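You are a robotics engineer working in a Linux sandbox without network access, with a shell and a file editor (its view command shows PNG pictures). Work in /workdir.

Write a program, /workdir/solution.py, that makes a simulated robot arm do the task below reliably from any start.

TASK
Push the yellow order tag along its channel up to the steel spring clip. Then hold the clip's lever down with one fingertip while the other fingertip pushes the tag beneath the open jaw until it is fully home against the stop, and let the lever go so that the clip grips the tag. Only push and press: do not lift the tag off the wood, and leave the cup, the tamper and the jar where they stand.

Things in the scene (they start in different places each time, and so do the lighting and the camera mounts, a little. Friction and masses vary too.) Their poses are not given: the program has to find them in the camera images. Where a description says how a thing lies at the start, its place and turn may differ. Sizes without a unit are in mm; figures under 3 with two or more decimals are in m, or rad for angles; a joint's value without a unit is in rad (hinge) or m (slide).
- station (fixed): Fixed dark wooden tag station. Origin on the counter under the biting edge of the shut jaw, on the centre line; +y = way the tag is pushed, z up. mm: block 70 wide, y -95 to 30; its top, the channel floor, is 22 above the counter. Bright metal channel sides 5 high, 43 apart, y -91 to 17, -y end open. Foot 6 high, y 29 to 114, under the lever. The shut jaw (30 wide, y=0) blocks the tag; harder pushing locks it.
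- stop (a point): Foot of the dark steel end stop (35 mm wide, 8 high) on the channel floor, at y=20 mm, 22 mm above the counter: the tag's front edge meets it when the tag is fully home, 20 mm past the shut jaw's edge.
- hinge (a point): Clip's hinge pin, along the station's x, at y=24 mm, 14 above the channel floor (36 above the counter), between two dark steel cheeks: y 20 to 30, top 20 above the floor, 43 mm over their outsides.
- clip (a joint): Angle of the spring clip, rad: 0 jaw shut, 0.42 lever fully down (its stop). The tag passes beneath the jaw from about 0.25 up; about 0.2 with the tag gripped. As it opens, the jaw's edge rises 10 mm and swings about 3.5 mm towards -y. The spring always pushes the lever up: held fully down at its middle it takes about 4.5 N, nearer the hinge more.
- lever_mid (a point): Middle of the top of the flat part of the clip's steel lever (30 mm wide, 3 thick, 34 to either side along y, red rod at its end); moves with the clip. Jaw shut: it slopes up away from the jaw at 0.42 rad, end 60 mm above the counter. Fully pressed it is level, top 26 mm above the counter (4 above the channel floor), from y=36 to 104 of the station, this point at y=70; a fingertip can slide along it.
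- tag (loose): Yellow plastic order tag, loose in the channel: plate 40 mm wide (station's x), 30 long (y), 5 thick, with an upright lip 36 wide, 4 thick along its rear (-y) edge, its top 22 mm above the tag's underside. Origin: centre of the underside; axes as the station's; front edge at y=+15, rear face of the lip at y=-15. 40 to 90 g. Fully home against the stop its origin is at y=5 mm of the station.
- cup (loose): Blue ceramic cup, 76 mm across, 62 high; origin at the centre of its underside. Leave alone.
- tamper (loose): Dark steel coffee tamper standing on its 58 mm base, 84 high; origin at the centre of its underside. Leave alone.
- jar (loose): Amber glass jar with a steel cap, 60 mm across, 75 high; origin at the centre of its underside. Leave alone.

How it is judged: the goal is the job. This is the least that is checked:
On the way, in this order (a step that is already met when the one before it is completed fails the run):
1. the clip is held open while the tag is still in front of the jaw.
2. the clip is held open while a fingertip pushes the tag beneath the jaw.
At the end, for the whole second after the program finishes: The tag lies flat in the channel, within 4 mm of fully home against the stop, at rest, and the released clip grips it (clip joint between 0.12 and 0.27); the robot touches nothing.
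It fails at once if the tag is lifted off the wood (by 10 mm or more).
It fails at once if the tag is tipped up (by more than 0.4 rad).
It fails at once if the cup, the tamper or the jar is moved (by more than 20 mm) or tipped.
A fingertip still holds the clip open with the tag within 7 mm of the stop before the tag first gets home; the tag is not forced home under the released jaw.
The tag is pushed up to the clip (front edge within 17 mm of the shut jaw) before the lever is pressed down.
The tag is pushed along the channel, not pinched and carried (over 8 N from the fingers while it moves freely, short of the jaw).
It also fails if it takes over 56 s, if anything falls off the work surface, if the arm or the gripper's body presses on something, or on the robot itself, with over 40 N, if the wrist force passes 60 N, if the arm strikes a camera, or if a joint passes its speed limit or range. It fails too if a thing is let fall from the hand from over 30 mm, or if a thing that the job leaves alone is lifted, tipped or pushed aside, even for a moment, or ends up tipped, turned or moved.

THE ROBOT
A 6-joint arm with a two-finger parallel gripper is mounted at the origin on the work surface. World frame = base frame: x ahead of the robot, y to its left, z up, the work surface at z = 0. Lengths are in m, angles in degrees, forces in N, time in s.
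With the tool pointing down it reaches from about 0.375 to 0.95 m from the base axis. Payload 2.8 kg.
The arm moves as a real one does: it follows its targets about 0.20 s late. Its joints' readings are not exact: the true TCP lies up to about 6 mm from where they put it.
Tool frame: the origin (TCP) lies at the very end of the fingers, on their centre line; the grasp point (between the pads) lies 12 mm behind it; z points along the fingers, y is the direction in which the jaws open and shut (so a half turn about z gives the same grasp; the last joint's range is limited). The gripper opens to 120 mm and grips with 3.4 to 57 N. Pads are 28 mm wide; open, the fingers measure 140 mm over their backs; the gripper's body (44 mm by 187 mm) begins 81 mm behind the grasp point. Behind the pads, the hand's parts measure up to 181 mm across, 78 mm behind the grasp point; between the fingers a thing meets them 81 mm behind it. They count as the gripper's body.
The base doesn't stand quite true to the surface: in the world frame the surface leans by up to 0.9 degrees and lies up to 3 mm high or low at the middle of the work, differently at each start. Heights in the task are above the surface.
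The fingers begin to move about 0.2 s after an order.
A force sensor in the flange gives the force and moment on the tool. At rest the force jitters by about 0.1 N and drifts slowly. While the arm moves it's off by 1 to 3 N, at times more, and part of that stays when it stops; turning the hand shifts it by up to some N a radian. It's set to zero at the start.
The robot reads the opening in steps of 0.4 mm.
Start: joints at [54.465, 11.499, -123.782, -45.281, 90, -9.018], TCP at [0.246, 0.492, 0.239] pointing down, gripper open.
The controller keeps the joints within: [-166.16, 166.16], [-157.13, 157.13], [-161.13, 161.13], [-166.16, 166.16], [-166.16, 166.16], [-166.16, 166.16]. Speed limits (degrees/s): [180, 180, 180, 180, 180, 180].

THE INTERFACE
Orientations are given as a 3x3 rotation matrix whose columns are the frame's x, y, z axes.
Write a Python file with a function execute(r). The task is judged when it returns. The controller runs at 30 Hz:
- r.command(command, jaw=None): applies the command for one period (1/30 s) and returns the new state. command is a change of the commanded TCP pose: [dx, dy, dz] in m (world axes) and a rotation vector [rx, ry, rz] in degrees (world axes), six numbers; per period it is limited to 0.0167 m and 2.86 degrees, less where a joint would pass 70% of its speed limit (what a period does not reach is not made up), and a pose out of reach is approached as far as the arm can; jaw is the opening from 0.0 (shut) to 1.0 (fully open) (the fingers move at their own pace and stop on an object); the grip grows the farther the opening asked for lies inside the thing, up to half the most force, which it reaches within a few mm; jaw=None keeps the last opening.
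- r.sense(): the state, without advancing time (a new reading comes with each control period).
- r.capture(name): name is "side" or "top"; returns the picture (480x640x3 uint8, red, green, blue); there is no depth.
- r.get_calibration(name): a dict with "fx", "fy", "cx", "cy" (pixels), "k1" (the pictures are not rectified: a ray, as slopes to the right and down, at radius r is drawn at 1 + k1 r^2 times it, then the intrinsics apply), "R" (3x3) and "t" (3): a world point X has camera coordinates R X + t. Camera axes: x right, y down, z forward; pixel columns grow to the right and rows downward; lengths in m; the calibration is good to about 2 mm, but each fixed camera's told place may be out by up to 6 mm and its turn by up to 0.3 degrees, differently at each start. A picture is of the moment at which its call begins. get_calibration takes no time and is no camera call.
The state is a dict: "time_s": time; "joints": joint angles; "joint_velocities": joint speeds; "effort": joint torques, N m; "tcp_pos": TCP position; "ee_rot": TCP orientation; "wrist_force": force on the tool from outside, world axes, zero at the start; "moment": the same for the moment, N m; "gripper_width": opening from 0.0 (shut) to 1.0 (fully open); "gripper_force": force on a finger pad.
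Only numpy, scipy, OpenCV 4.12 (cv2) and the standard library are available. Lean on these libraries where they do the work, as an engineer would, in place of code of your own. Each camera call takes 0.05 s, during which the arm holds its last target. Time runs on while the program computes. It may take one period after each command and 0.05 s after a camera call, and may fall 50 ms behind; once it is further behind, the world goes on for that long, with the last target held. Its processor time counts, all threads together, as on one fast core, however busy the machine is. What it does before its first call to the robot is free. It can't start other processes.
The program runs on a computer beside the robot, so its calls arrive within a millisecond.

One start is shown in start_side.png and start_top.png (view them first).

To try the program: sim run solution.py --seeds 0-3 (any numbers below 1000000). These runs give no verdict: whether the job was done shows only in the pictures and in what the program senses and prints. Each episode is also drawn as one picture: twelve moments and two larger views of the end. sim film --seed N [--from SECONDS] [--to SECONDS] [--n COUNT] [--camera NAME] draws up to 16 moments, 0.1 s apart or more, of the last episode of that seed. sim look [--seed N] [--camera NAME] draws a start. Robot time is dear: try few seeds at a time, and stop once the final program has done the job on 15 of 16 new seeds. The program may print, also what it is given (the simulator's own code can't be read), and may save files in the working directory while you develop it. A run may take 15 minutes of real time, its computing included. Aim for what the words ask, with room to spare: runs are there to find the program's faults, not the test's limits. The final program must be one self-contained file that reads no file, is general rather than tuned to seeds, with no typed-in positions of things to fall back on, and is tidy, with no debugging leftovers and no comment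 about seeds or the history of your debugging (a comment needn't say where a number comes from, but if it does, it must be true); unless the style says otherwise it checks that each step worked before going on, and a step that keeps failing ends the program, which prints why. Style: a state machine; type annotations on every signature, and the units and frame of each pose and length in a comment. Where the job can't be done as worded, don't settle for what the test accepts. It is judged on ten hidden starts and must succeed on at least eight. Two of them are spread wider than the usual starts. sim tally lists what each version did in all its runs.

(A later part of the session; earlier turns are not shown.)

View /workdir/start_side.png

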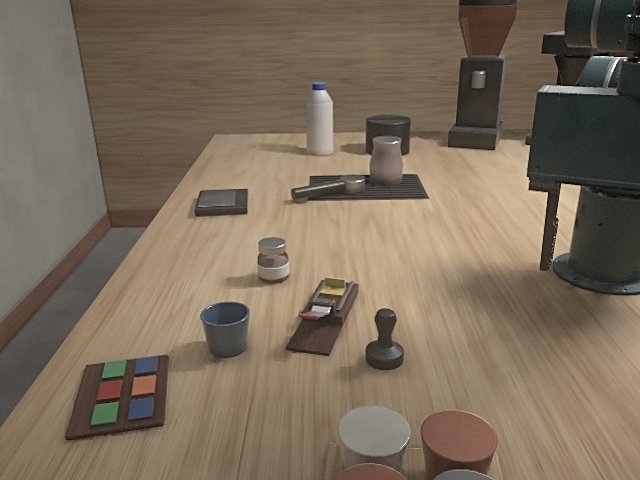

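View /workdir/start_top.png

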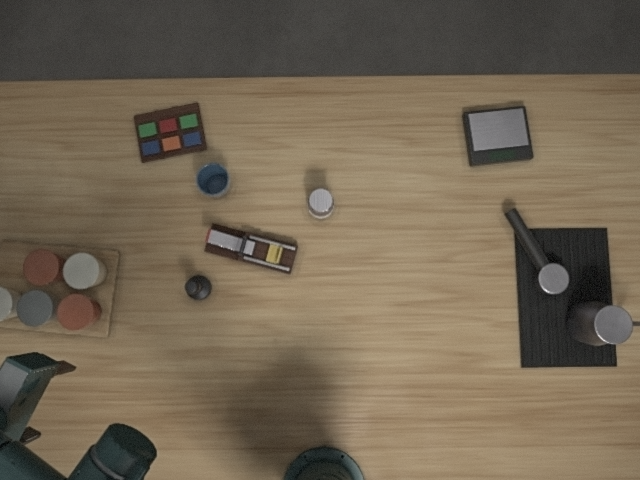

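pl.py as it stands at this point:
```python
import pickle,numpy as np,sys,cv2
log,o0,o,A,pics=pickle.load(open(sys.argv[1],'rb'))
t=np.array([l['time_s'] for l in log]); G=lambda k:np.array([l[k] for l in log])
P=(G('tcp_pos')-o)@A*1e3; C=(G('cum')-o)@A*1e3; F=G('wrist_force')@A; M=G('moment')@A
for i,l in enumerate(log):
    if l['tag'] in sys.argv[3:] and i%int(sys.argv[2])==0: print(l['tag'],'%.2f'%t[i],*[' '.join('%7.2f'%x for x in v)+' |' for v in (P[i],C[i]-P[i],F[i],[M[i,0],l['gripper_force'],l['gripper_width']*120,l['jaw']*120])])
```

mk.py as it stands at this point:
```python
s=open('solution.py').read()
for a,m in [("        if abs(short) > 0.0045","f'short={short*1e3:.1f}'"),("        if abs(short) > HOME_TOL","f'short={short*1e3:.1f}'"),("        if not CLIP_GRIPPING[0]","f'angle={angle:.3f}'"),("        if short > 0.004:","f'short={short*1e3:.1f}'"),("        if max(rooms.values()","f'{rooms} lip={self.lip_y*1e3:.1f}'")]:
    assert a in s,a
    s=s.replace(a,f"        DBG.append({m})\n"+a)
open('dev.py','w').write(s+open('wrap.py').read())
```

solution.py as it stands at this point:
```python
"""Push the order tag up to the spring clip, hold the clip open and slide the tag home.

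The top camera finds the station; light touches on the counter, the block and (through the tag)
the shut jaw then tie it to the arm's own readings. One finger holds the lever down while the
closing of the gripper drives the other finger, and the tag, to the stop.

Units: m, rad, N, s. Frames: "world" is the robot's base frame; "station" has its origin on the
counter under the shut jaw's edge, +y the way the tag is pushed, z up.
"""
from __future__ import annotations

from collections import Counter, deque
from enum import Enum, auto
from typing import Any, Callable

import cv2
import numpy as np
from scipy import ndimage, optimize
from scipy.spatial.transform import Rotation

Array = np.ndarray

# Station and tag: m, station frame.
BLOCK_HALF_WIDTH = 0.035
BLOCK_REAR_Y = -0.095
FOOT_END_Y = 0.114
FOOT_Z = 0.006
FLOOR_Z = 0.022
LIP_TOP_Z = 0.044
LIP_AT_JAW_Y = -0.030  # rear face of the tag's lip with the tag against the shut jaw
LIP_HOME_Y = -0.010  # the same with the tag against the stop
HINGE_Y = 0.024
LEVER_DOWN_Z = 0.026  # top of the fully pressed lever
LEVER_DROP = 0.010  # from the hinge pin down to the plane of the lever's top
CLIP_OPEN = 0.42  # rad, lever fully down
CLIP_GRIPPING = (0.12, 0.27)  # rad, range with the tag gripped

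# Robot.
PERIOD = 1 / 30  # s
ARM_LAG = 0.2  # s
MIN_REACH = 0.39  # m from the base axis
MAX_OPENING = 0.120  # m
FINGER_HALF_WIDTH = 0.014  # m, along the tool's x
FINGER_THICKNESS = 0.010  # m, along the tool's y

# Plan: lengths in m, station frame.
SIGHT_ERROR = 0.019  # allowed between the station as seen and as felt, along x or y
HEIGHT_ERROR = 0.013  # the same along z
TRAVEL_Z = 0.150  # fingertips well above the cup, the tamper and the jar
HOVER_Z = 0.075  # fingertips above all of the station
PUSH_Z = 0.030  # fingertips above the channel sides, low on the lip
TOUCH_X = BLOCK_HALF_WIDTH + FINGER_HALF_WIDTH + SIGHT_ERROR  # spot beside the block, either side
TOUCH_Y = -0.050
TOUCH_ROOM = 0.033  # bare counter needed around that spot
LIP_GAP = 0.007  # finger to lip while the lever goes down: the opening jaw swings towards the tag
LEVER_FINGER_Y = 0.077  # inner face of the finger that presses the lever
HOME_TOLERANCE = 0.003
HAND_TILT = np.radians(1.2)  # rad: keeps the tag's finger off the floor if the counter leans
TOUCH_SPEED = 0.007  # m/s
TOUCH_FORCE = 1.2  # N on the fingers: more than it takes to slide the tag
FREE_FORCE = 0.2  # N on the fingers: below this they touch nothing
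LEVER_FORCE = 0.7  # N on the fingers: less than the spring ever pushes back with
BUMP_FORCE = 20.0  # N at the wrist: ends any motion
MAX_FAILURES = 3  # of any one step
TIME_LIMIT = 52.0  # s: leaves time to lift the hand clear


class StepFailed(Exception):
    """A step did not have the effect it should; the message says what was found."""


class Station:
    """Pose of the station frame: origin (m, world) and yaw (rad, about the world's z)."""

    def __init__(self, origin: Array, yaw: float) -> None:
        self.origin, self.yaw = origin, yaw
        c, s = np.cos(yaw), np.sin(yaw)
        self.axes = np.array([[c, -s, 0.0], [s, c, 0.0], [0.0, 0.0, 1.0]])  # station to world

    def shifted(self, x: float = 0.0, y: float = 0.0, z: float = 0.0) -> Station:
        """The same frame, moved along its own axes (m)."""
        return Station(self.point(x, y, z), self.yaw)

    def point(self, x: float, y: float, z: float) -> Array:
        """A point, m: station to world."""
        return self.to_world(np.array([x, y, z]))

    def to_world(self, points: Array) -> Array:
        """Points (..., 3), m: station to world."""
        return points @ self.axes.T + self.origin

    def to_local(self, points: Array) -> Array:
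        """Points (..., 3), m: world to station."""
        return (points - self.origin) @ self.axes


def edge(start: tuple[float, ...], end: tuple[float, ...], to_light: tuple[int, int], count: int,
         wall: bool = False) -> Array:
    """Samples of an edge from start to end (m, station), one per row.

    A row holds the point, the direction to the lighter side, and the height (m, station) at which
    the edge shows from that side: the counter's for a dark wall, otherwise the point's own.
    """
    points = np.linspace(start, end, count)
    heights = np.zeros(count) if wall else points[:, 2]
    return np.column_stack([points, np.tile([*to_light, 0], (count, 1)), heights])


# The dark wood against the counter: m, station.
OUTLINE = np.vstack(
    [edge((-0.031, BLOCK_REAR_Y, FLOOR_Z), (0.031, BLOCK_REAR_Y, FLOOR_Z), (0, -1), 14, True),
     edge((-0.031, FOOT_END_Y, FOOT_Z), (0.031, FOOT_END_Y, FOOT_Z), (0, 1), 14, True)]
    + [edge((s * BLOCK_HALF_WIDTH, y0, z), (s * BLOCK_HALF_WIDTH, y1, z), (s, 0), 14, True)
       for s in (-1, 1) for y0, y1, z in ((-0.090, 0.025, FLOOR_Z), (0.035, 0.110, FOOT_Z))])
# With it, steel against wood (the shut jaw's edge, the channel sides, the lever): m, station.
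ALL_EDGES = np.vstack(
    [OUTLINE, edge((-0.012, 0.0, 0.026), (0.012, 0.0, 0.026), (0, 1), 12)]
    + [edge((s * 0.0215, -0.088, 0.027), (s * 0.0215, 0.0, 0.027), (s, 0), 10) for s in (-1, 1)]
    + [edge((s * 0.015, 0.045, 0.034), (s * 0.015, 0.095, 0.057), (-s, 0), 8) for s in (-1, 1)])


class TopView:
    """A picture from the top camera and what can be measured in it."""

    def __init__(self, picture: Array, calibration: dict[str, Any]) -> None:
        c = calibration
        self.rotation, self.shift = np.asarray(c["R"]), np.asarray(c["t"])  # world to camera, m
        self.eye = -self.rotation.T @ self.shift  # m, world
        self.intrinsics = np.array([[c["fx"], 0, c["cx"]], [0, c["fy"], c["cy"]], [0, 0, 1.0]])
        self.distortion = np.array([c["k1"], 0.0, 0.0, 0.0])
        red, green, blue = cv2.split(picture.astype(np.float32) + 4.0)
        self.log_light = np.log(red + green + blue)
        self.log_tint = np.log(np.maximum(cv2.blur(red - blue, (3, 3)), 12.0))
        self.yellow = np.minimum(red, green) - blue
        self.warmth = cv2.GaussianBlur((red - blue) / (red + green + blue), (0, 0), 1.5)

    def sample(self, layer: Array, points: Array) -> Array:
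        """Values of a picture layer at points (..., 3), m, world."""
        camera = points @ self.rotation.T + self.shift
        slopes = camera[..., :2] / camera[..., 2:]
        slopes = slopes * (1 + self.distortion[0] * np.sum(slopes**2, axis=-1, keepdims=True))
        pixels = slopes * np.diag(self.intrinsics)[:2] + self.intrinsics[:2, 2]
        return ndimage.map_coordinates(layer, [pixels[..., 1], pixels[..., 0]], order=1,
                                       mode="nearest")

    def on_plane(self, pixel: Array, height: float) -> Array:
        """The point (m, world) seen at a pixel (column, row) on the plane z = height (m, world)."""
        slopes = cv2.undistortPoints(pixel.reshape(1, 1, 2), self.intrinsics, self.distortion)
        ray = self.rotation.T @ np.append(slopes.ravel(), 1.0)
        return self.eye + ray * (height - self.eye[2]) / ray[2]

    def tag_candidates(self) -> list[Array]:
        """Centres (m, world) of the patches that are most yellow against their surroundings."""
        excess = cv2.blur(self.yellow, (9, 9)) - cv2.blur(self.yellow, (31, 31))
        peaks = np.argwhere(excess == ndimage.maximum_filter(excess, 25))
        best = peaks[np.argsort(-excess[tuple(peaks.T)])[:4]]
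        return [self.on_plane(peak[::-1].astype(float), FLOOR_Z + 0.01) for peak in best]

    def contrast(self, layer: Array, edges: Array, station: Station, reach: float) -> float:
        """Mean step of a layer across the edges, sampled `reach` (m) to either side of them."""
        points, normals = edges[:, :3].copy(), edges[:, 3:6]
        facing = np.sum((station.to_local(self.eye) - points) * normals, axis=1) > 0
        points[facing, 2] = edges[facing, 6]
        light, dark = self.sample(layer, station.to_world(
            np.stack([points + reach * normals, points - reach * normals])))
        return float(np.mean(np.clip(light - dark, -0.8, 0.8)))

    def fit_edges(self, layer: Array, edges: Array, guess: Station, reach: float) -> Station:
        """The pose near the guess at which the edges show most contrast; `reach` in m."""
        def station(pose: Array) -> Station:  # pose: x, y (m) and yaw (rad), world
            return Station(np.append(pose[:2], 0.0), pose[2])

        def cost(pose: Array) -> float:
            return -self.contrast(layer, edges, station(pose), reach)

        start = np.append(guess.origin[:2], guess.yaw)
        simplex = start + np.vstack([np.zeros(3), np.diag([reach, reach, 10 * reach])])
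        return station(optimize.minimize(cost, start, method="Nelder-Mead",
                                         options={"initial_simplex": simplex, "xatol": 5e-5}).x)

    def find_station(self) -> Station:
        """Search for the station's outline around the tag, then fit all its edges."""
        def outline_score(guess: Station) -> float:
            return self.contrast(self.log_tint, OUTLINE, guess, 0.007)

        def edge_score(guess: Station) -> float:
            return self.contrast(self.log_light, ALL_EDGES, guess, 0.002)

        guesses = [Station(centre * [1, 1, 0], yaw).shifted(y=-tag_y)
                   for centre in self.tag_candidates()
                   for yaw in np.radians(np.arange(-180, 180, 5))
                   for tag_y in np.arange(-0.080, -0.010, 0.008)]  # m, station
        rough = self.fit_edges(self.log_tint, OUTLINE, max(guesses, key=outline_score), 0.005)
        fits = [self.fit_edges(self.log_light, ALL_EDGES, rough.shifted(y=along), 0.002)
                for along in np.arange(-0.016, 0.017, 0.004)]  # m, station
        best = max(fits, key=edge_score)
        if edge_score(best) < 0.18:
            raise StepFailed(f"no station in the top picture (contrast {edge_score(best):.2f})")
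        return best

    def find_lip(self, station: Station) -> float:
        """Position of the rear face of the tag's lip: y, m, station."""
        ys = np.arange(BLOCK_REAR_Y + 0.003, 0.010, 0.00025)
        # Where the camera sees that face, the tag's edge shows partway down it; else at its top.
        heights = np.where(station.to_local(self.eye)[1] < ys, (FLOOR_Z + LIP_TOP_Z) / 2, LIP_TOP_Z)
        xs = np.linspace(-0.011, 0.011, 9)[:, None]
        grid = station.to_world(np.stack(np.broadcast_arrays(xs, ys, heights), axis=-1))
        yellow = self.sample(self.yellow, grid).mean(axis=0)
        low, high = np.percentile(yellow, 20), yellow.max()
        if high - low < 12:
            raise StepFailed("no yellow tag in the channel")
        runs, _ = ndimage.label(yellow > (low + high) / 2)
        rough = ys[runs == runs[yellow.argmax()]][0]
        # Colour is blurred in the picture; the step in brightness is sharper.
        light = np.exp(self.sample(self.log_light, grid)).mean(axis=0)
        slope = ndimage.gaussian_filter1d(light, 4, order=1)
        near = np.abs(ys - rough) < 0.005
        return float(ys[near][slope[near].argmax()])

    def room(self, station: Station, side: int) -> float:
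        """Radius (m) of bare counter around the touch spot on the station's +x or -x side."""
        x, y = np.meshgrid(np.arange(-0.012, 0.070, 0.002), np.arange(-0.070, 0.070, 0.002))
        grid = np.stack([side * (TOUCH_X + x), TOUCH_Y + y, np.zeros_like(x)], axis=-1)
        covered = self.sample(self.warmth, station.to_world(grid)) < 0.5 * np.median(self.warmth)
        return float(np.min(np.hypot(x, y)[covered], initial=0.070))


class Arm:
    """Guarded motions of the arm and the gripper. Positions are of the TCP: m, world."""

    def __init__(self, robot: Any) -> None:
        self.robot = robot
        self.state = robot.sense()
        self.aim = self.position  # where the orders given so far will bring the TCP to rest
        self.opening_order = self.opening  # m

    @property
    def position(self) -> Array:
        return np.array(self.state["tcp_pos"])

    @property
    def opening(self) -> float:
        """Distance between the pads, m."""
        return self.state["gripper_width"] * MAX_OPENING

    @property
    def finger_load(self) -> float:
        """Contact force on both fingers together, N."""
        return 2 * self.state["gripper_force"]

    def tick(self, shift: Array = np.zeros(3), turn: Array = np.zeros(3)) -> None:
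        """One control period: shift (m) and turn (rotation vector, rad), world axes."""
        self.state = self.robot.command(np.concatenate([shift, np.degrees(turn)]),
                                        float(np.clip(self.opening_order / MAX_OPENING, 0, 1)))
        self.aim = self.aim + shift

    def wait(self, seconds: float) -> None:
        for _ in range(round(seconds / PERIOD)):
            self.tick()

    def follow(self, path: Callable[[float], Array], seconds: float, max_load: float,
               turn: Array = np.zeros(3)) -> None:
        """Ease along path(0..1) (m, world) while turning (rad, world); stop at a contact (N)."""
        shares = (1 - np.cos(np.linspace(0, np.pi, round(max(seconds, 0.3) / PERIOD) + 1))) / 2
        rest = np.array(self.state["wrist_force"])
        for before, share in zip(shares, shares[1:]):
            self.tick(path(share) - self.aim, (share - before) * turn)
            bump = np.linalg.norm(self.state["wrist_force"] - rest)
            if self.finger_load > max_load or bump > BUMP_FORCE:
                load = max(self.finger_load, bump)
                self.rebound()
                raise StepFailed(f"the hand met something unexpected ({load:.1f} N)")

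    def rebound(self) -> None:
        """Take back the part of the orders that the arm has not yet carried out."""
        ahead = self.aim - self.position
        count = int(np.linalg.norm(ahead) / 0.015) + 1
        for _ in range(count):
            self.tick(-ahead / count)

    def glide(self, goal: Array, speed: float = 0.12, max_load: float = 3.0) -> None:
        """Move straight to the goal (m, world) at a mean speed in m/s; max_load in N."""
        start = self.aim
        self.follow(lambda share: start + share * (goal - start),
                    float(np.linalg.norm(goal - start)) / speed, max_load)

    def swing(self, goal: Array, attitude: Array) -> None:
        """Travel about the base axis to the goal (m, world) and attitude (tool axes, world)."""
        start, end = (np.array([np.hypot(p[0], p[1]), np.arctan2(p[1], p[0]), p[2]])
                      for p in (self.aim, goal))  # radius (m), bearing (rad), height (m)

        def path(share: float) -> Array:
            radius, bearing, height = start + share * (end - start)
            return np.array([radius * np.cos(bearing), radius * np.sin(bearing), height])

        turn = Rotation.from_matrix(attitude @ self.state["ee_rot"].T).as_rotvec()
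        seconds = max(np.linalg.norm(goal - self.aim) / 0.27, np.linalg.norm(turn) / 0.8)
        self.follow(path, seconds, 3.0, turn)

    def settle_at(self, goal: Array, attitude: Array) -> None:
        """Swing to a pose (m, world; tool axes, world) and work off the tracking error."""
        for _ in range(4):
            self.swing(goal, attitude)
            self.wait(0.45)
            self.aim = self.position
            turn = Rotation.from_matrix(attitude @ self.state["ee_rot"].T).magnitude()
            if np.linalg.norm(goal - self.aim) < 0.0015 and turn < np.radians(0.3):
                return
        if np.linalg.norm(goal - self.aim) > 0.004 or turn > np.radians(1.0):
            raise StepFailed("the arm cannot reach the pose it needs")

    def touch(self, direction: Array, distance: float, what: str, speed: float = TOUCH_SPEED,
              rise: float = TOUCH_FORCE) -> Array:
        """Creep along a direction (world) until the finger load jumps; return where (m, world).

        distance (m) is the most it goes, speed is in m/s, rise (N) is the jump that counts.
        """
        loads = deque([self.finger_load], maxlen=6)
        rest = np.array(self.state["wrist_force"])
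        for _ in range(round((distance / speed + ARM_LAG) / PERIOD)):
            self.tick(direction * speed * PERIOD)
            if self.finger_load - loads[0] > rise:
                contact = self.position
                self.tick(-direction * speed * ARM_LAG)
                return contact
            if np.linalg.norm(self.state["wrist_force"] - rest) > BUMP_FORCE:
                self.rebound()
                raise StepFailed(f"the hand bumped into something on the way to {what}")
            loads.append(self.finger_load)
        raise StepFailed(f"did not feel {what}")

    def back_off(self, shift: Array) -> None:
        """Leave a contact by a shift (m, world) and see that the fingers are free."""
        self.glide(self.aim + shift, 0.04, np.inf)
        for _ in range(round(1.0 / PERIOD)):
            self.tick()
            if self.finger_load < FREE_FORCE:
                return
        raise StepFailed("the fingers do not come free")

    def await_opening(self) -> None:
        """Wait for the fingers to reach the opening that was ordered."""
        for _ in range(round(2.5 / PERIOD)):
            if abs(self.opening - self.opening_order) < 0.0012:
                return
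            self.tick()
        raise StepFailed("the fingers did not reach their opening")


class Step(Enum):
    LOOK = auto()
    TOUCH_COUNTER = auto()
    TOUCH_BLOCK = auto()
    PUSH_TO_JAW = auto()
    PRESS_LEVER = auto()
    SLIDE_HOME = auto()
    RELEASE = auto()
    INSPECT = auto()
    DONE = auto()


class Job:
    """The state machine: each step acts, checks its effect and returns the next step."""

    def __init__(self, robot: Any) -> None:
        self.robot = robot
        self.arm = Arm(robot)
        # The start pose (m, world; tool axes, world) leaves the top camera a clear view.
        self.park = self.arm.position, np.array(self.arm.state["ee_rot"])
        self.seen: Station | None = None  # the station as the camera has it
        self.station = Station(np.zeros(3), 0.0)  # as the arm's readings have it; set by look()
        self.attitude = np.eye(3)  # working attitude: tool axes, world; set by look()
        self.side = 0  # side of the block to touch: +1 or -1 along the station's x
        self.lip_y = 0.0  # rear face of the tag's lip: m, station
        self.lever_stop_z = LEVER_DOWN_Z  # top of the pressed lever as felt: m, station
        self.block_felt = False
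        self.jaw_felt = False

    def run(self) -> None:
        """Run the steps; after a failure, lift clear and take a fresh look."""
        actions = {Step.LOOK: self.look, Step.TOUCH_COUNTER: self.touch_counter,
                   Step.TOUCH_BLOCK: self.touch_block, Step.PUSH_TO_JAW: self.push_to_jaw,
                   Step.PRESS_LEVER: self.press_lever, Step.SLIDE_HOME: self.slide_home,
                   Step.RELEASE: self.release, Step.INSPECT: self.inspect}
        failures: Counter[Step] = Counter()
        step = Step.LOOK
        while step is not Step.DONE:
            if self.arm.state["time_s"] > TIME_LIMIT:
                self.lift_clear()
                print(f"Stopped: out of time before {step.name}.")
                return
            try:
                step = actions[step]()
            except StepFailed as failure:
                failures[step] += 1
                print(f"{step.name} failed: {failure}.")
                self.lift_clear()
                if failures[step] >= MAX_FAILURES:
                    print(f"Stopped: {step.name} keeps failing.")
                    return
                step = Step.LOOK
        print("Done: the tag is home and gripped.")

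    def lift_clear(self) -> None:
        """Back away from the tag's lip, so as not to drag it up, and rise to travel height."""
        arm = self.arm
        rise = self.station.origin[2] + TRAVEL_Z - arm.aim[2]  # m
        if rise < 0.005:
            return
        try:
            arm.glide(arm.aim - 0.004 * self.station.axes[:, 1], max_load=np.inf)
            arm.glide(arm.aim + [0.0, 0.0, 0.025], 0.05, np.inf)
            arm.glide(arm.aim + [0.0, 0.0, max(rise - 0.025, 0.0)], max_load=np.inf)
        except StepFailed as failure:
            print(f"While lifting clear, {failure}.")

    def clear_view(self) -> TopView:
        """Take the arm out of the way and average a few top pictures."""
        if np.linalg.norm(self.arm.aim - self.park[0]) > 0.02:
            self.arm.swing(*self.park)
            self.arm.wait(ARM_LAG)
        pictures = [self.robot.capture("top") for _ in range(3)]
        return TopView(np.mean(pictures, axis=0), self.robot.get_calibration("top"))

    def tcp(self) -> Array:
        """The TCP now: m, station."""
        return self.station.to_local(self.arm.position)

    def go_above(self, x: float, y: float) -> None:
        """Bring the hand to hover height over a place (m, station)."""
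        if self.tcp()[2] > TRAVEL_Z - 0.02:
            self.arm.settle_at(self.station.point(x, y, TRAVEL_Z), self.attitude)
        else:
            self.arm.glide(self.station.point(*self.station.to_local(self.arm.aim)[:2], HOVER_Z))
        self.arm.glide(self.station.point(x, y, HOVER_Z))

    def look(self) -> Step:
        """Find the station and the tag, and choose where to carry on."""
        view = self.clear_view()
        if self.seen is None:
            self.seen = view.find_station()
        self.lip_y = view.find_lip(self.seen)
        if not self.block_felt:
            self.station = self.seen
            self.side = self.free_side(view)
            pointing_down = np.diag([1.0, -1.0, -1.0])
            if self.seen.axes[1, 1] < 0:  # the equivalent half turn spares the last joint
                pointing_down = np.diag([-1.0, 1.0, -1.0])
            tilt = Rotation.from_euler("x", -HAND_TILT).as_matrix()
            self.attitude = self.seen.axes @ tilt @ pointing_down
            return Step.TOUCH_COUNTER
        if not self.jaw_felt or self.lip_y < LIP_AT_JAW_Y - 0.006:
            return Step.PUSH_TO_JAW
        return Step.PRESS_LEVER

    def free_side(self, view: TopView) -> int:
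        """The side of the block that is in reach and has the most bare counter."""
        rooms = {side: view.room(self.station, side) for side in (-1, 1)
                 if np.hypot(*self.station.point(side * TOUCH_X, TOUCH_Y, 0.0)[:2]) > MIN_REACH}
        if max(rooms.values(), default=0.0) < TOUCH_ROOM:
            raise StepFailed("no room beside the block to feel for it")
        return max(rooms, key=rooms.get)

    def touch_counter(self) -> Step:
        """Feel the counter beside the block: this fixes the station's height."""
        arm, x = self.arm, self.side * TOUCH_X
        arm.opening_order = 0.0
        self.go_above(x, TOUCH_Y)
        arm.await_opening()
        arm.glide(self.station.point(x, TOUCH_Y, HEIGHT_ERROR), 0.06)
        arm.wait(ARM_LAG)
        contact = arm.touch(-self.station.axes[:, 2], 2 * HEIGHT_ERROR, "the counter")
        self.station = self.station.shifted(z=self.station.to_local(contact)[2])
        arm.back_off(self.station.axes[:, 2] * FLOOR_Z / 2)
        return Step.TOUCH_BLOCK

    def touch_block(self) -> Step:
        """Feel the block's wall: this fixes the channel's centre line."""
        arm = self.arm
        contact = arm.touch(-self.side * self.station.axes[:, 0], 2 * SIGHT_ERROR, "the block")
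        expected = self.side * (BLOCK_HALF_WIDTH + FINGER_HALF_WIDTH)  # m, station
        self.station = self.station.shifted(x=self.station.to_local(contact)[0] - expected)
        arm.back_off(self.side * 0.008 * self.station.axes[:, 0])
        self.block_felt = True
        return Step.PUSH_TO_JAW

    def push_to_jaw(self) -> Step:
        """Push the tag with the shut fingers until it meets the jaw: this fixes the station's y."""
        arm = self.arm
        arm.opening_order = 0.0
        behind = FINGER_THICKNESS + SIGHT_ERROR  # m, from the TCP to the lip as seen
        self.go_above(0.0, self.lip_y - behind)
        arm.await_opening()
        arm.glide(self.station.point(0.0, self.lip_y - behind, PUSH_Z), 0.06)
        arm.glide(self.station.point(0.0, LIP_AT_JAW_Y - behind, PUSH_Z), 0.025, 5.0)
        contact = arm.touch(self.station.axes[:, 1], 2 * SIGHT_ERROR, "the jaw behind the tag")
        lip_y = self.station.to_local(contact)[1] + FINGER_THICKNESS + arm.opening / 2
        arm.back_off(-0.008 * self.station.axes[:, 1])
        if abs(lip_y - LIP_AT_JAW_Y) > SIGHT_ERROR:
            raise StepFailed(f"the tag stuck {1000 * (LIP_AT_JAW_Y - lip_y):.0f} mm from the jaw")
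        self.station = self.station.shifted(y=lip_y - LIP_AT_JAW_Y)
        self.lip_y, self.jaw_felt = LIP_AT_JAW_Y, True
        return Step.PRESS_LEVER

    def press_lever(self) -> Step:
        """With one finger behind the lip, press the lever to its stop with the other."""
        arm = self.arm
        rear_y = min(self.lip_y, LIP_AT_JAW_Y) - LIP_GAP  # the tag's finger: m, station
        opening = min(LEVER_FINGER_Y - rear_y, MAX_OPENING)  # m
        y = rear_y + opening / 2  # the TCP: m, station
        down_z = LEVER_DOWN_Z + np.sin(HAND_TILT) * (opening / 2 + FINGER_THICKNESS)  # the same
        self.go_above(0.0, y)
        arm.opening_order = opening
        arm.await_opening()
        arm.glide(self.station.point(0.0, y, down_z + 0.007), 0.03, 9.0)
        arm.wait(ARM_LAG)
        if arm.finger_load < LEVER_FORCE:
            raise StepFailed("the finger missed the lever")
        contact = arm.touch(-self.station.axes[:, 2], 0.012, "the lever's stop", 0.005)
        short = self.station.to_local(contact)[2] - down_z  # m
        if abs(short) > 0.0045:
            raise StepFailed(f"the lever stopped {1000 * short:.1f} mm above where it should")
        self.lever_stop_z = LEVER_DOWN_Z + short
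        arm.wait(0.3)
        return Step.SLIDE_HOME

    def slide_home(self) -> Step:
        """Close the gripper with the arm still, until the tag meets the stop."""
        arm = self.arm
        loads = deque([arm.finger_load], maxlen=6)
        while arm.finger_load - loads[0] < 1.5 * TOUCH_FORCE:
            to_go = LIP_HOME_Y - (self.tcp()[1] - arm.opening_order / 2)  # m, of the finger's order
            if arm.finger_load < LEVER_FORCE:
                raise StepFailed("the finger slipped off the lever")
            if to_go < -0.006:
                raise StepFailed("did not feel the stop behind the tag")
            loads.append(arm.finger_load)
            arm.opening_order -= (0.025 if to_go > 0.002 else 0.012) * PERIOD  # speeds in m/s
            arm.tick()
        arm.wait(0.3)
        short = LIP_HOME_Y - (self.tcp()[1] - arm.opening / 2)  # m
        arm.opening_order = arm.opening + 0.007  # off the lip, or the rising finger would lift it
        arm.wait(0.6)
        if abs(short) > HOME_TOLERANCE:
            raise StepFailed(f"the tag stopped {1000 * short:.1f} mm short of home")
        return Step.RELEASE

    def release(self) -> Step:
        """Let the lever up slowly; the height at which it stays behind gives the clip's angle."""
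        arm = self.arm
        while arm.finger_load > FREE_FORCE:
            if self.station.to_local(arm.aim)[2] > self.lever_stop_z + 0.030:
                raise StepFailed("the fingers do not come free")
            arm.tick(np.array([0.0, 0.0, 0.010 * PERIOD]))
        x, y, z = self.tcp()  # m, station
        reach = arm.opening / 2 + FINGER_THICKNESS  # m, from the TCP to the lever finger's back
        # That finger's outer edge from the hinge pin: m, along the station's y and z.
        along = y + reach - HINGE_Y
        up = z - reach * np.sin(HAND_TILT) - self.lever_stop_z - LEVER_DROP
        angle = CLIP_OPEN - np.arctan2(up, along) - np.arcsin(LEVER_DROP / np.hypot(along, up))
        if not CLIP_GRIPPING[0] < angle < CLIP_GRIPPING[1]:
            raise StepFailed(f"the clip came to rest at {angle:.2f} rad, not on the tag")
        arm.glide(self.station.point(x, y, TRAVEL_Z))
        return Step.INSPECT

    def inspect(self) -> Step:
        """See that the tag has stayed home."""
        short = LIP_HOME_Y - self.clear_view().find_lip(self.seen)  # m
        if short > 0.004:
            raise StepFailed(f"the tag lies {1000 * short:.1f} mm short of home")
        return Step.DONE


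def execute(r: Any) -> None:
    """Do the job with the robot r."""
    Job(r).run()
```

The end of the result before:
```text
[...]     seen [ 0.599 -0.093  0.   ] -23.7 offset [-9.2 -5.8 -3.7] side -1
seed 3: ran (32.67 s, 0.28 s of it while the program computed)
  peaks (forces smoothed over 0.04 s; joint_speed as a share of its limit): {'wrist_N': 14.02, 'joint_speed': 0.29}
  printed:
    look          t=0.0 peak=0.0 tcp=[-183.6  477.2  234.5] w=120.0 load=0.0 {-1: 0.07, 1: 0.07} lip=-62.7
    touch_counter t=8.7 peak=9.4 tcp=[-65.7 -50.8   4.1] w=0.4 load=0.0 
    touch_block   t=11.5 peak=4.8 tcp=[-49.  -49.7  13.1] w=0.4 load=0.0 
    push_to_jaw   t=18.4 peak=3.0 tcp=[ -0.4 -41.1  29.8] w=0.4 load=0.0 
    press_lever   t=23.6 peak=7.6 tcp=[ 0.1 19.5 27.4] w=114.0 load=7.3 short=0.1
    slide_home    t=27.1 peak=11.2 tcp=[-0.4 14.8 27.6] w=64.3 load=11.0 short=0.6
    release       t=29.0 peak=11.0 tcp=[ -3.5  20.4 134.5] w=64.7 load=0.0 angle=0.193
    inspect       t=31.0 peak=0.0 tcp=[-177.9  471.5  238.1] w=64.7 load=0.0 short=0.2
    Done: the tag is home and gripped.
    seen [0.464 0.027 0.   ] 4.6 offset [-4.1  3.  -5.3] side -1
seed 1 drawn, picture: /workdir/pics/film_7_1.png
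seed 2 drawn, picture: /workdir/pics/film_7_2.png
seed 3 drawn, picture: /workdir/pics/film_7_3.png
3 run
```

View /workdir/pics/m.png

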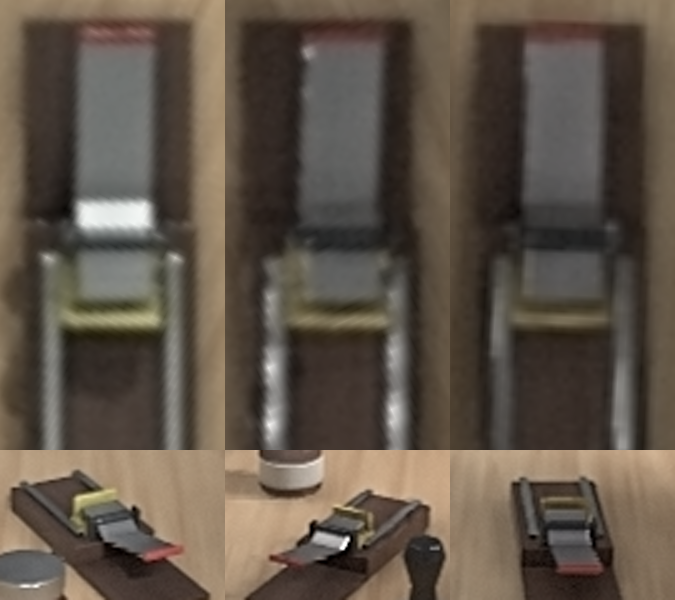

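```bash
cd /workdir; python3 - <<'E'
s=open('solution.py').read()
def rep(a,b):
    global s
    assert s.count(a)==1,a
    s=s.replace(a,b)
rep("TIME_LIMIT = 52.0  # s: leaves time to lift the hand clear","TIME_LIMIT = 56.0  # s")
rep('''    DONE = auto()
''','''    DONE = auto()


# A step is begun only with this much time left, s; the lever only if the tag can then be gripped.
TIME_NEEDED = {Step.LOOK: 4.0, Step.TOUCH_COUNTER: 12.0, Step.TOUCH_BLOCK: 8.0,
               Step.PUSH_TO_JAW: 12.0, Step.PRESS_LEVER: 15.0, Step.SLIDE_HOME: 0.0,
               Step.RELEASE: 0.0, Step.INSPECT: 3.5}
''')
rep('''self.arm.state["time_s"] > TIME_LIMIT:''','''self.arm.state["time_s"] + TIME_NEEDED[step] > TIME_LIMIT:''')
rep('''        self.follow(lambda share: start + share * (goal - start),
                    float(np.linalg.norm(goal - start)) / speed, max_load)''','''
        def path(share: float) -> Array:
            return start + share * (goal - start)

        self.follow(path, float(np.linalg.norm(goal - start)) / speed, max_load)''')
rep('''speed: float = 0.12, max_load: float = 3.0)''','''speed: float = 0.12, max_load: float = GUARD_FORCE)''')
rep("self.follow(path, seconds, 3.0, turn)","self.follow(path, seconds, GUARD_FORCE, turn)")
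rep("BUMP_FORCE = 20.0","GUARD_FORCE = 3.0  # N on the fingers: ends a motion that should be free\nBUMP_FORCE = 20.0")
rep('''        seconds = max(np.linalg.norm(goal - self.aim) / 0.27, np.linalg.norm(turn) / 0.8)''','''        # At a mean of at most 0.27 m/s and 0.8 rad/s.
        seconds = max(np.linalg.norm(goal - self.aim) / 0.27, np.linalg.norm(turn) / 0.8)''')
rep('''        return np.array(self.state["tcp_pos"])''','''        """The TCP as the joints read it: m, world."""
        return np.array(self.state["tcp_pos"])''')
rep('''    def wait(self, seconds: float) -> None:
''','''    def wait(self, seconds: float) -> None:
        """Hold the present orders."""
''')
rep("        ahead = self.aim - self.position\n        count = int(np.linalg.norm(ahead) / 0.015) + 1","        ahead = self.aim - self.position  # m, world\n        count = int(np.linalg.norm(ahead) / 0.015) + 1  # periods, at up to 0.015 m each")
rep('''            if np.linalg.norm(goal - self.aim) < 0.0015 and turn < np.radians(0.3):
                return
        if np.linalg.norm(goal - self.aim) > 0.004 or''','''            miss = np.linalg.norm(goal - self.aim)  # m
            if miss < 0.0015 and turn < np.radians(0.3):
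                return
        if miss > 0.004 or''')
rep("< 0.0012:","< 0.0012:  # m")
rep("self.aim = self.position  # where the orders given so far will bring the TCP to rest","self.aim = self.position  # where the orders so far will bring the TCP to rest: m, world")
rep("self.park[0]) > 0.02:","self.park[0]) > 0.02:  # m")
rep("TRAVEL_Z - 0.02:","TRAVEL_Z - 0.02:  # m, station")
rep("LIP_AT_JAW_Y - 0.006:","LIP_AT_JAW_Y - 0.006:  # m, station")
rep("        near = np.abs(ys - rough) < 0.005","        near = np.abs(ys - rough) < 0.005  # m")
rep("        ys = np.arange(BLOCK_REAR_Y + 0.003, 0.010, 0.00025)","        ys = np.arange(BLOCK_REAR_Y + 0.003, 0.010, 0.00025)  # m, station")
rep("9)[:, None]\n","9)[:, None]  # m, station\n")
rep("        x, y = np.meshgrid(","        # Offsets from the spot, x away from the block: m, station axes.\n        x, y = np.meshgrid(")
rep("self.log_tint, OUTLINE, guess, 0.007)","self.log_tint, OUTLINE, guess, 0.007)  # reach in m")
rep("ALL_EDGES, guess, 0.002)","ALL_EDGES, guess, 0.002)  # reach in m")
rep('''        try:
            arm.glide(arm.aim - 0.004''','''        try:  # shifts in m, world
            arm.glide(arm.aim - 0.004''')
rep("arm.back_off(self.side * 0.008 * self.station.axes[:, 0])","arm.back_off(self.side * BACK_OFF * self.station.axes[:, 0])")
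rep("arm.back_off(-0.008 *","arm.back_off(-BACK_OFF *")
rep("LIP_GAP = 0.007","BACK_OFF = 0.008  # from a contact\nLIP_GAP = 0.007")
rep("HOME_TOLERANCE = 0.003\n","STOP_TOLERANCE = 0.0045  # on the height at which the lever's stop is felt\nHOME_TOLERANCE = 0.003  # on the tag's place as felt\nSEEN_HOME_TOLERANCE = 0.004  # on the tag's place as seen\n")
rep("abs(short) > 0.0045","abs(short) > STOP_TOLERANCE")
rep("if short > 0.004:","if short > SEEN_HOME_TOLERANCE:")
rep('''        arm.glide(self.station.point(0.0, y, down_z + 0.007), 0.03, 9.0)''','''        # Briskly against the spring to 0.007 m above the stop, then feel for the stop.
        arm.glide(self.station.point(0.0, y, down_z + 0.007), speed=0.03, max_load=9.0)''')
rep('''-self.station.axes[:, 2], 0.012, "the lever's stop", 0.005)''','''-self.station.axes[:, 2], 0.014, "the lever's stop", speed=0.005)''')
rep("HEIGHT_ERROR), 0.06)","HEIGHT_ERROR), speed=0.06)")
rep("PUSH_Z), 0.06)","PUSH_Z), speed=0.06)")
rep("PUSH_Z), 0.025, 5.0)","PUSH_Z), speed=0.025, max_load=5.0)")
rep("        lip_y = self.station.to_local(contact)[1] + FINGER_THICKNESS + arm.opening / 2","        lip_y = self.station.to_local(contact)[1] + FINGER_THICKNESS + arm.opening / 2  # m, station")
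rep("        arm.opening_order = arm.opening + 0.007  # off the lip, or the rising finger would lift it","        arm.opening_order = arm.opening + BACK_OFF  # or the rising finger would lift the tag")
rep("if to_go < -0.006:","if to_go < -0.006:  # m")
rep("self.lever_stop_z + 0.030:","self.lever_stop_z + 0.030:  # m, station")
rep("0.010 * PERIOD]))","0.010 * PERIOD]))  # m, world")
rep("arm, x = self.arm, self.side * TOUCH_X","arm, x = self.arm, self.side * TOUCH_X  # x: m, station")
rep("(opening / 2 + FINGER_THICKNESS)  # the same","(opening / 2 + FINGER_THICKNESS)  # likewise")
open('solution.py','w').write(s)
E
sed -i 's/> 0.0045"/> STOP_TOL"/; s/short > 0.004:"/short > SEEN_HOME"/' mk.py; python3 mk.py; awk 'length>100{print FILENAME":"FNR}' solution.py
cat dev.py - > inj.py <<'E'
Job.free_side=lambda s,v: 1
_sh=Job.slide_home; _n=[0]
def sh(s):
    _n[0]+=1
    if _n[0]==1:
        for _ in range(30): s.arm.opening_order-=0.025*PERIOD; s.arm.tick()
        s.arm.wait(.3); raise StepFailed('injected')
    return _sh(s)
Job.slide_home=sh
E
sim run inj.py --seeds 15; python3 pl.py $(ls data/r*|tail -1) 3 slide_home release | tail -62
```

```text
seed 15: ran (46.28 s, 0.29 s of it while the program computed)
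  peaks (forces smoothed over 0.04 s; joint_speed as a share of its limit): {'wrist_N': 30.86, 'joint_speed': 0.24}
  printed:
    look          t=0.0 peak=0.0 tcp=[-444.1  239.2  231.8] w=120.0 load=0.0 
    touch_counter t=9.5 peak=8.7 tcp=[ 67.9 -49.4   3.3] w=0.4 load=0.0 
    touch_block   t=12.7 peak=4.8 tcp=[ 49.6 -49.4  11.2] w=0.4 load=0.0 
    push_to_jaw   t=18.8 peak=4.1 tcp=[ -0.7 -40.8  29.3] w=0.4 load=0.0 
    press_lever   t=23.5 peak=7.6 tcp=[-1.2 19.6 28.4] w=114.0 load=7.3 short=1.1
    slide_home    t=24.8 peak=7.3 tcp=[-1.3 20.4 28.4] w=89.0 load=3.4 
    SLIDE_HOME failed: injected.
    look          t=28.6 peak=0.0 tcp=[-442.2  244.9  234.9] w=89.0 load=0.0 
    press_lever   t=37.1 peak=7.7 tcp=[ 0.  20.4 28.3] w=114.0 load=7.4 short=1.1
    slide_home    t=40.4 peak=23.4 tcp=[ 0.9 16.1 28.1] w=67.6 load=23.2 short=0.4
    release       t=42.5 peak=23.5 tcp=[ -4.4  19.5 135.5] w=67.6 load=0.0 angle=0.200
    inspect       t=44.6 peak=0.0 tcp=[-441.4  245.5  236.1] w=67.6 load=0.0 short=-0.5
    Done: the tag is home and gripped.
    seen [0.535 0.077 0.   ] -26.2 offset [-0.7 -6.1 -4.7] side 1
seed 15 drawn, picture: /workdir/pics/film_8_15.png
1 run
slide_home 25.68   -0.87   15.02   47.30 |    0.87    0.98    7.52 |    0.72   -0.91    0.72 |    0.08    0.00   88.95   89.00 |
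slide_home 25.77   -0.53   15.12   51.73 |    0.53    0.88    9.08 |    1.72   -1.52    1.21 |    0.09    0.00   88.95   89.00 |
slide_home 25.88   -1.48   14.78   54.87 |    1.48    1.22   18.23 |    1.01   -1.53    0.32 |    0.08    0.00   88.95   89.00 |
slide_home 25.98   -1.83   14.96   62.46 |    1.83    1.04   27.37 |    2.26   -0.64   -0.43 |    0.04    0.00   88.95   89.00 |
slide_home 26.07   -1.53   15.17   75.27 |    1.53    0.83   33.17 |    0.43   -1.73    0.43 |    0.09    0.00   88.95   89.00 |
slide_home 26.18   -1.31   15.30   91.50 |    1.31    0.70   34.60 |    1.09   -1.43    0.61 |    0.06    0.00   88.95   89.00 |
slide_home 26.27   -1.73   15.10  108.80 |    1.73    0.90   31.32 |    2.50   -1.28    1.27 |    0.05    0.00   88.95   89.00 |
slide_home 26.38   -3.28   14.33  124.19 |    3.28    1.67   24.19 |    1.49   -1.92    1.62 |    0.09    0.00   88.95   89.00 |
slide_home 37.12    0.01   20.39   28.31 |   -0.01   -0.39   -0.24 |   -2.72   -6.33    9.41 |   -0.58    3.65  113.99  113.17 |
slide_home 37.23    0.03   20.37   28.31 |   -0.03   -0.37   -0.24 |   -2.54   -6.38    9.33 |   -0.58    3.66  113.99  110.67 |
slide_home 37.33    0.02   20.57   28.31 |   -0.02   -0.57   -0.24 |   -2.28   -5.26    8.83 |   -0.39    3.16  113.62  108.17 |
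slide_home 37.42   -0.12   21.58   28.38 |    0.12   -1.58   -0.31 |    0.82   -0.76    4.23 |    0.29    1.45  111.38  105.67 |
slide_home 37.52   -0.08   22.25   28.64 |    0.08   -2.25   -0.57 |    1.16    1.06    4.11 |    0.74    1.31  109.14  103.17 |
slide_home 37.62   -0.03   22.21   28.65 |    0.03   -2.21   -0.58 |    1.64    0.95    4.41 |    0.75    1.30  106.52  100.67 |
slide_home 37.73   -0.03   22.18   28.62 |    0.03   -2.18   -0.55 |    1.76    0.73    4.31 |    0.74    1.33  103.90   98.17 |
slide_home 37.83    0.06   21.97   28.64 |   -0.06   -1.97   -0.57 |    1.63    1.08    4.43 |    0.76    1.39  101.66   95.67 |
slide_home 37.92    0.17   21.70   28.63 |   -0.17   -1.70   -0.56 |    2.13    0.56    4.80 |    0.77    1.39   99.04   93.17 |
slide_home 38.02    0.31   21.55   28.66 |   -0.31   -1.55   -0.59 |    1.69    0.34    4.21 |    0.78    1.42   96.43   90.67 |
slide_home 38.12    0.37   21.45   28.67 |   -0.37   -1.45   -0.60 |    1.99    0.73    4.85 |    0.81    1.45   94.19   88.17 |
slide_home 38.23    0.44   21.39   28.69 |   -0.44   -1.39   -0.62 |    2.20    0.82    4.63 |    0.80    1.48   91.57   85.67 |
slide_home 38.33    0.47   21.26   28.68 |   -0.47   -1.26   -0.61 |    1.80    0.81    4.81 |    0.75    1.63   88.95   83.17 |
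slide_home 38.42    0.52   21.28   28.72 |   -0.52   -1.28   -0.65 |    1.79    0.88    4.86 |    0.75    1.67   86.34   80.67 |
slide_home 38.52    0.51   21.25   28.69 |   -0.51   -1.25   -0.62 |    1.68    1.18    5.16 |    0.78    1.75   84.09   78.17 |
slide_home 38.62    0.38   21.14   28.54 |   -0.38   -1.14   -0.47 |    1.30    1.25    5.63 |    0.79    1.77   81.48   75.67 |
slide_home 38.73    0.25   21.15   28.45 |   -0.25   -1.15   -0.38 |    0.85    1.23    5.28 |    0.81    1.83   78.86   73.17 |
slide_home 38.83    0.17   21.13   28.40 |   -0.17   -1.13   -0.33 |    0.83    1.33    5.41 |    0.82    1.88   76.62   70.67 |
slide_home 38.92    0.13   21.13   28.37 |   -0.13   -1.13   -0.30 |    1.09    1.41    5.02 |    0.81    1.88   74.00   68.17 |
slide_home 39.02    0.11   21.16   28.37 |   -0.11   -1.16   -0.30 |    1.47    1.68    5.44 |    0.83    1.92   71.39   65.67 |
slide_home 39.12    0.11   21.17   28.38 |   -0.11   -1.17   -0.31 |    1.07    1.85    5.66 |    0.84    1.96   69.14   64.47 |
slide_home 39.23    0.09   21.24   28.39 |   -0.09   -1.24   -0.32 |    1.37    2.13    6.01 |    0.86    2.00   66.53   63.27 |
slide_home 39.33    0.11   21.23   28.40 |   -0.11   -1.23   -0.33 |    1.23    2.07    5.93 |    0.86    2.04   65.03   62.07 |
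slide_home 39.42    0.14   21.25   28.42 |   -0.14   -1.25   -0.35 |    0.94    1.78    6.06 |    0.88    2.06   63.54   60.87 |
slide_home 39.52    0.17   20.83   28.36 |   -0.17   -0.83   -0.29 |    0.69    0.57    7.26 |    0.51    3.03   62.42   59.67 |
slide_home 39.62    0.24   20.26   28.30 |   -0.24   -0.26   -0.23 |   -1.01   -0.72    7.82 |    0.11    3.97   61.30   59.67 |
slide_home 39.73    0.37   19.65   28.24 |   -0.37    0.35   -0.17 |   -1.75   -3.59    9.73 |   -0.25    4.99   60.17   59.67 |
slide_home 39.83    0.40   19.48   28.23 |   -0.40    0.52   -0.16 |   -1.73   -3.80   10.07 |   -0.36    5.27   59.80   59.67 |
slide_home 39.92    0.42   19.46   28.24 |   -0.42    0.54   -0.17 |   -1.90   -3.49   10.00 |   -0.36    5.31   59.80   67.80 |
slide_home 40.02    0.39   19.47   28.22 |   -0.39    0.53   -0.15 |   -1.96   -3.67    9.99 |   -0.38    5.36   59.80   67.80 |
slide_home 40.12    0.88   16.64   28.10 |   -0.88    3.36   -0.03 |   -6.70  -15.04   20.57 |   -2.32    9.25   66.53   67.80 |
slide_home 40.23    0.99   16.20   28.10 |   -0.99    3.80   -0.03 |   -9.27  -17.74   24.40 |   -2.72   11.71   67.65   67.80 |
slide_home 40.33    0.96   16.15   28.10 |   -0.96    3.85   -0.03 |   -9.08  -18.30   23.62 |   -2.80   11.45   67.65   67.80 |
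slide_home 40.42    0.95   16.15   28.09 |   -0.95    3.85   -0.02 |   -9.63  -18.34   23.79 |   -2.82   11.59   67.65   67.80 |
release 40.52    0.93   16.14   28.08 |   -0.93    3.86    0.99 |   -9.47  -18.49   24.20 |   -2.81   11.55   67.65   67.80 |
release 40.62    0.93   16.12   28.14 |   -0.93    3.88    1.93 |   -8.37  -17.61   21.55 |   -2.65   10.50   67.65   67.80 |
release 40.73    0.81   16.20   28.34 |   -0.81    3.80    2.73 |   -2.39  -12.83   12.07 |   -1.88    5.87   67.65   67.80 |
release 40.83    1.11   18.01   29.48 |   -1.11    1.99    2.59 |    0.20   -5.70    7.36 |   -0.62    2.91   67.65   67.80 |
release 40.92    1.07   18.18   30.30 |   -1.07    1.82    2.77 |    1.20   -4.54    6.83 |   -0.46    2.65   67.65   67.80 |
release 41.02    1.14   18.36   31.26 |   -1.14    1.64    2.81 |    0.72   -4.72    5.30 |   -0.43    2.49   67.65   67.80 |
release 41.12    1.13   18.51   32.17 |   -1.13    1.49    2.90 |   -0.00   -4.18    4.78 |   -0.39    2.34   67.65   67.80 |
release 41.23    1.08   18.67   33.52 |   -1.08    1.33    2.55 |    1.57   -3.89    4.44 |   -0.40    2.13   67.65   67.80 |
release 41.33    1.04   18.85   35.00 |   -1.04    1.15    2.07 |    2.93   -5.00    4.83 |   -0.57    2.08   67.65   67.80 |
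release 41.42    0.96   18.98   36.29 |   -0.96    1.02    1.78 |    3.22   -6.22    3.82 |   -0.72    1.71   67.65   67.80 |
release 41.52   -0.88   20.90   36.85 |    0.88   -0.90    2.22 |    1.14   -0.58    1.41 |    0.10    0.01   67.65   67.80 |
release 41.62   -1.02   20.76   37.82 |    1.00   -0.73    4.37 |    1.09   -0.26    1.58 |    0.08    0.00   67.65   67.80 |
release 41.73   -0.98   20.60   39.54 |    0.88   -0.50   11.63 |    1.66   -1.05    0.50 |    0.06    0.00   67.65   67.80 |
release 41.83   -1.22   20.50   44.46 |    1.02   -0.29   20.56 |    1.69   -2.42    0.40 |    0.07    0.00   67.65   67.80 |
release 41.92   -1.02   20.67   54.38 |    0.68   -0.32   27.81 |    1.20   -1.61    0.34 |    0.05    0.00   67.65   67.80 |
release 42.02   -0.79   20.79   68.32 |    0.29   -0.29   32.42 |    1.48   -1.54    0.15 |    0.08    0.00   67.65   67.80 |
release 42.12   -0.59   20.86   85.04 |   -0.05   -0.22   33.56 |    1.57   -1.58    0.62 |    0.06    0.00   67.65   67.80 |
release 42.23   -0.57   20.90  102.84 |   -0.19   -0.13   30.92 |    0.88   -2.19    1.56 |    0.08    0.00   67.65   67.80 |
release 42.33   -1.75   20.30  119.02 |    0.91    0.56   25.49 |    1.70   -0.36    0.22 |    0.06    0.00   67.65   67.80 |
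release 42.42   -3.79   19.75  132.06 |    2.91    1.14   17.59 |    1.18   -1.51    0.80 |    0.08    0.00   67.65   67.80 |
```

```bash
cd /workdir; python3 - <<'E'
s=open('solution.py').read()
def rep(a,b):
    global s
    assert s.count(a)==1,a
    s=s.replace(a,b)
rep('''        arm.opening_order = arm.opening + BACK_OFF  # or the rising finger would lift the tag
        arm.wait(0.6)
''','')
rep('''        arm = self.arm
        while arm.finger_load > FREE_FORCE:''','''        arm = self.arm
        # Leave the lip first, or the rising finger would lift the tag. The hand moves back for
        # this, since opening the gripper would wedge the other finger on the lever.
        arm.glide(arm.aim + self.station.axes @ LEAVE_LIP, speed=0.012, max_load=np.inf)
        arm.wait(ARM_LAG)
        while arm.finger_load > FREE_FORCE:''')
rep("LEVER_FINGER_Y = 0.077","LEAVE_LIP = np.array([0.0, -0.006, 0.001])  # the hand's shift once the tag is home\nLEVER_FINGER_Y = 0.079")
rep("arm.glide(arm.aim - 0.004 * self.station.axes[:, 1], max_load=np.inf)","arm.glide(arm.aim + self.station.axes @ LEAVE_LIP, max_load=np.inf)")
rep("# the hand's shift once the tag is home","# the hand's shift off the lip before it rises")
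open('solution.py','w').write(s)
E
python3 mk.py; sim run dev.py --seeds 15; python3 pl.py $(ls data/r*|tail -1) 3 slide_home release | tail -34 | head -28;  sim run dev.py --seeds 2
```

```text
seed 15: ran (31.83 s, 0.3 s of it while the program computed)
  peaks (forces smoothed over 0.04 s; joint_speed as a share of its limit): {'wrist_N': 10.43, 'joint_speed': 0.25}
  printed:
    look          t=0.0 peak=0.0 tcp=[-444.1  239.2  231.8] w=120.0 load=0.0 {-1: 0.07, 1: 0.04326661530556786} lip=-72.5
    touch_counter t=8.4 peak=9.5 tcp=[-66.3 -48.9   4.1] w=0.4 load=0.0 
    touch_block   t=11.6 peak=3.2 tcp=[-49.2 -50.4  11.5] w=0.4 load=0.0 
    push_to_jaw   t=17.6 peak=4.3 tcp=[  0.1 -40.9  29.5] w=0.4 load=0.0 
    press_lever   t=22.9 peak=7.9 tcp=[ 0.  20.5 26.9] w=115.9 load=7.6 short=-0.3
    slide_home    t=25.6 peak=10.9 tcp=[ 0.3 19.5 26.8] w=60.2 load=10.9 short=0.5
    release       t=28.0 peak=11.1 tcp=[ -3.5  11.9 135.4] w=60.2 load=0.0 angle=0.198
    inspect       t=30.2 peak=0.0 tcp=[-440.7  244.8  234.2] w=60.2 load=0.0 short=-0.5
    Done: the tag is home and gripped.
    seen [0.535 0.077 0.   ] -26.2 offset [-0.9 -6.  -3.2] side -1
seed 15 drawn, picture: /workdir/pics/film_9_15.png
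1 run
slide_home 24.68   -0.03   21.28   26.92 |    0.03   -0.28    0.34 |    1.63    1.35    4.25 |    0.79    1.88   75.87   70.17 |
slide_home 24.78   -0.08   21.33   26.92 |    0.08   -0.33    0.34 |    1.05    1.30    4.50 |    0.80    1.88   73.63   67.67 |
slide_home 24.88   -0.09   21.36   26.92 |    0.09   -0.36    0.34 |    0.98    1.59    4.47 |    0.81    1.92   71.01   65.60 |
slide_home 24.98   -0.09   21.38   26.93 |    0.09   -0.38    0.33 |    1.37    1.66    4.80 |    0.84    1.95   68.40   64.40 |
slide_home 25.08   -0.09   21.39   26.94 |    0.09   -0.39    0.32 |    1.31    1.83    4.65 |    0.83    2.00   66.15   63.20 |
slide_home 25.18   -0.07   21.40   26.95 |    0.07   -0.40    0.31 |    1.30    2.15    5.05 |    0.83    2.03   65.03   62.00 |
slide_home 25.28   -0.06   21.28   26.93 |    0.06   -0.28    0.32 |    1.23    1.63    5.27 |    0.71    2.45   63.54   60.80 |
slide_home 25.38    0.01   20.68   26.87 |   -0.01    0.32    0.39 |   -0.07   -0.87    6.89 |    0.32    3.49   62.42   60.00 |
slide_home 25.48    0.13   20.10   26.83 |   -0.13    0.90    0.43 |   -0.80   -2.51    8.85 |   -0.09    4.53   61.30   60.00 |
slide_home 25.58    0.23   19.63   26.79 |   -0.23    1.37    0.47 |   -1.50   -4.07   10.32 |   -0.40    5.36   60.17   60.00 |
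release 25.68    0.24   19.54   26.77 |   -0.24    1.39    0.50 |   -1.96   -4.27   10.10 |   -0.46    5.50   60.17   60.00 |
release 25.78    0.25   19.54   26.77 |   -0.25    0.47    0.65 |   -1.90   -4.11   10.15 |   -0.46    5.51   60.17   60.00 |
release 25.88    0.25   19.53   26.77 |   -0.25   -1.21    0.93 |   -1.95   -4.19   10.15 |   -0.47    5.53   60.17   60.00 |
release 25.98    0.25   19.53   26.77 |   -0.25   -3.03    1.24 |   -2.16   -4.05   10.20 |   -0.47    5.52   60.17   60.00 |
release 26.08    0.35   19.64   27.01 |   -0.35   -4.38    1.21 |   -1.98   -2.56    7.63 |   -0.15    4.52   60.17   60.00 |
release 26.18    0.38   19.79   27.45 |   -0.38   -4.79    0.80 |    0.35    1.65    4.23 |    0.83    2.36   60.17   60.00 |
release 26.28    0.44   18.75   27.70 |   -0.44   -3.75    0.56 |    2.00    2.34    4.96 |    0.92    2.01   60.17   60.00 |
release 26.38    0.04   17.05   27.66 |   -0.04   -2.05    0.93 |    1.97    2.11    5.19 |    0.97    2.15   60.17   60.00 |
release 26.48   -0.16   16.01   27.83 |    0.16   -1.01    1.76 |    1.79    2.11    5.55 |    0.97    2.11   60.17   60.00 |
release 26.58   -0.21   15.37   28.48 |    0.21   -0.37    2.11 |    0.94    1.79    5.73 |    0.94    2.03   60.17   60.00 |
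release 26.68   -0.13   15.04   29.52 |    0.13   -0.04    2.07 |    1.01    1.93    5.25 |    0.83    1.91   60.17   60.00 |
release 26.78    0.08   14.91   30.73 |   -0.08    0.09    1.86 |    0.12    1.42    5.63 |    0.71    1.80   60.17   60.00 |
release 26.88    0.12   15.07   31.93 |   -0.12   -0.07    1.66 |   -0.85    0.92    4.72 |    0.55    1.68   60.17   60.00 |
release 26.98    0.53   14.40   32.87 |   -0.53    0.60    1.72 |    1.47    0.08    2.13 |    0.22    0.63   60.17   60.00 |
release 27.08    0.27   13.55   33.13 |   -0.27    1.44    2.46 |    0.92   -1.53    1.00 |    0.06    0.00   60.17   60.00 |
release 27.18    0.53   14.06   34.46 |   -0.51    0.88    6.10 |    1.23   -1.19    1.62 |    0.08    0.00   60.17   60.00 |
release 27.28   -0.48   13.84   36.36 |    0.54    0.96   14.62 |    1.40   -0.90    0.68 |    0.06    0.00   60.17   60.00 |
release 27.38   -0.53   14.00   42.75 |    0.64    0.62   23.01 |    1.61   -0.95    0.54 |    0.08    0.00   60.17   60.00 |
seed 2: ran (31.82 s, 0.29 s of it while the program computed)
  peaks (forces smoothed over 0.04 s; joint_speed as a share of its limit): {'wrist_N': 12.24, 'joint_speed': 0.26}
  printed:
    look          t=0.0 peak=0.0 tcp=[-558.7  392.8  234.8] w=120.0 load=0.0 {-1: 0.07, 1: 0.06440496875241847} lip=-54.2
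    touch_counter t=9.8 peak=10.9 tcp=[-66.4 -49.3   3.5] w=0.4 load=0.0 
    touch_block   t=11.7 peak=5.6 tcp=[-50.1 -49.2  11.1] w=0.4 load=0.0 
    push_to_jaw   t=17.0 peak=3.7 tcp=[  0.3 -40.5  30. ] w=0.4 load=0.0 
    press_lever   t=22.2 peak=7.2 tcp=[ 0.3 21.  27.2] w=115.9 load=6.9 short=-0.1
    slide_home    t=25.0 peak=9.5 tcp=[ 0.4 19.8 27.2] w=60.5 load=9.5 short=0.5
    release       t=27.5 peak=9.5 tcp=[ -3.6  14.4 136. ] w=60.5 load=0.0 angle=0.198
    inspect       t=30.2 peak=0.0 tcp=[-547.2  399.8  239.3] w=60.5 load=0.0 short=0.5
    Done: the tag is home and gripped.
    seen [ 0.599 -0.093  0.   ] -23.7 offset [-9.2 -5.8 -3.7] side -1
seed 2 drawn, picture: /workdir/pics/film_10_2.png
1 run
```

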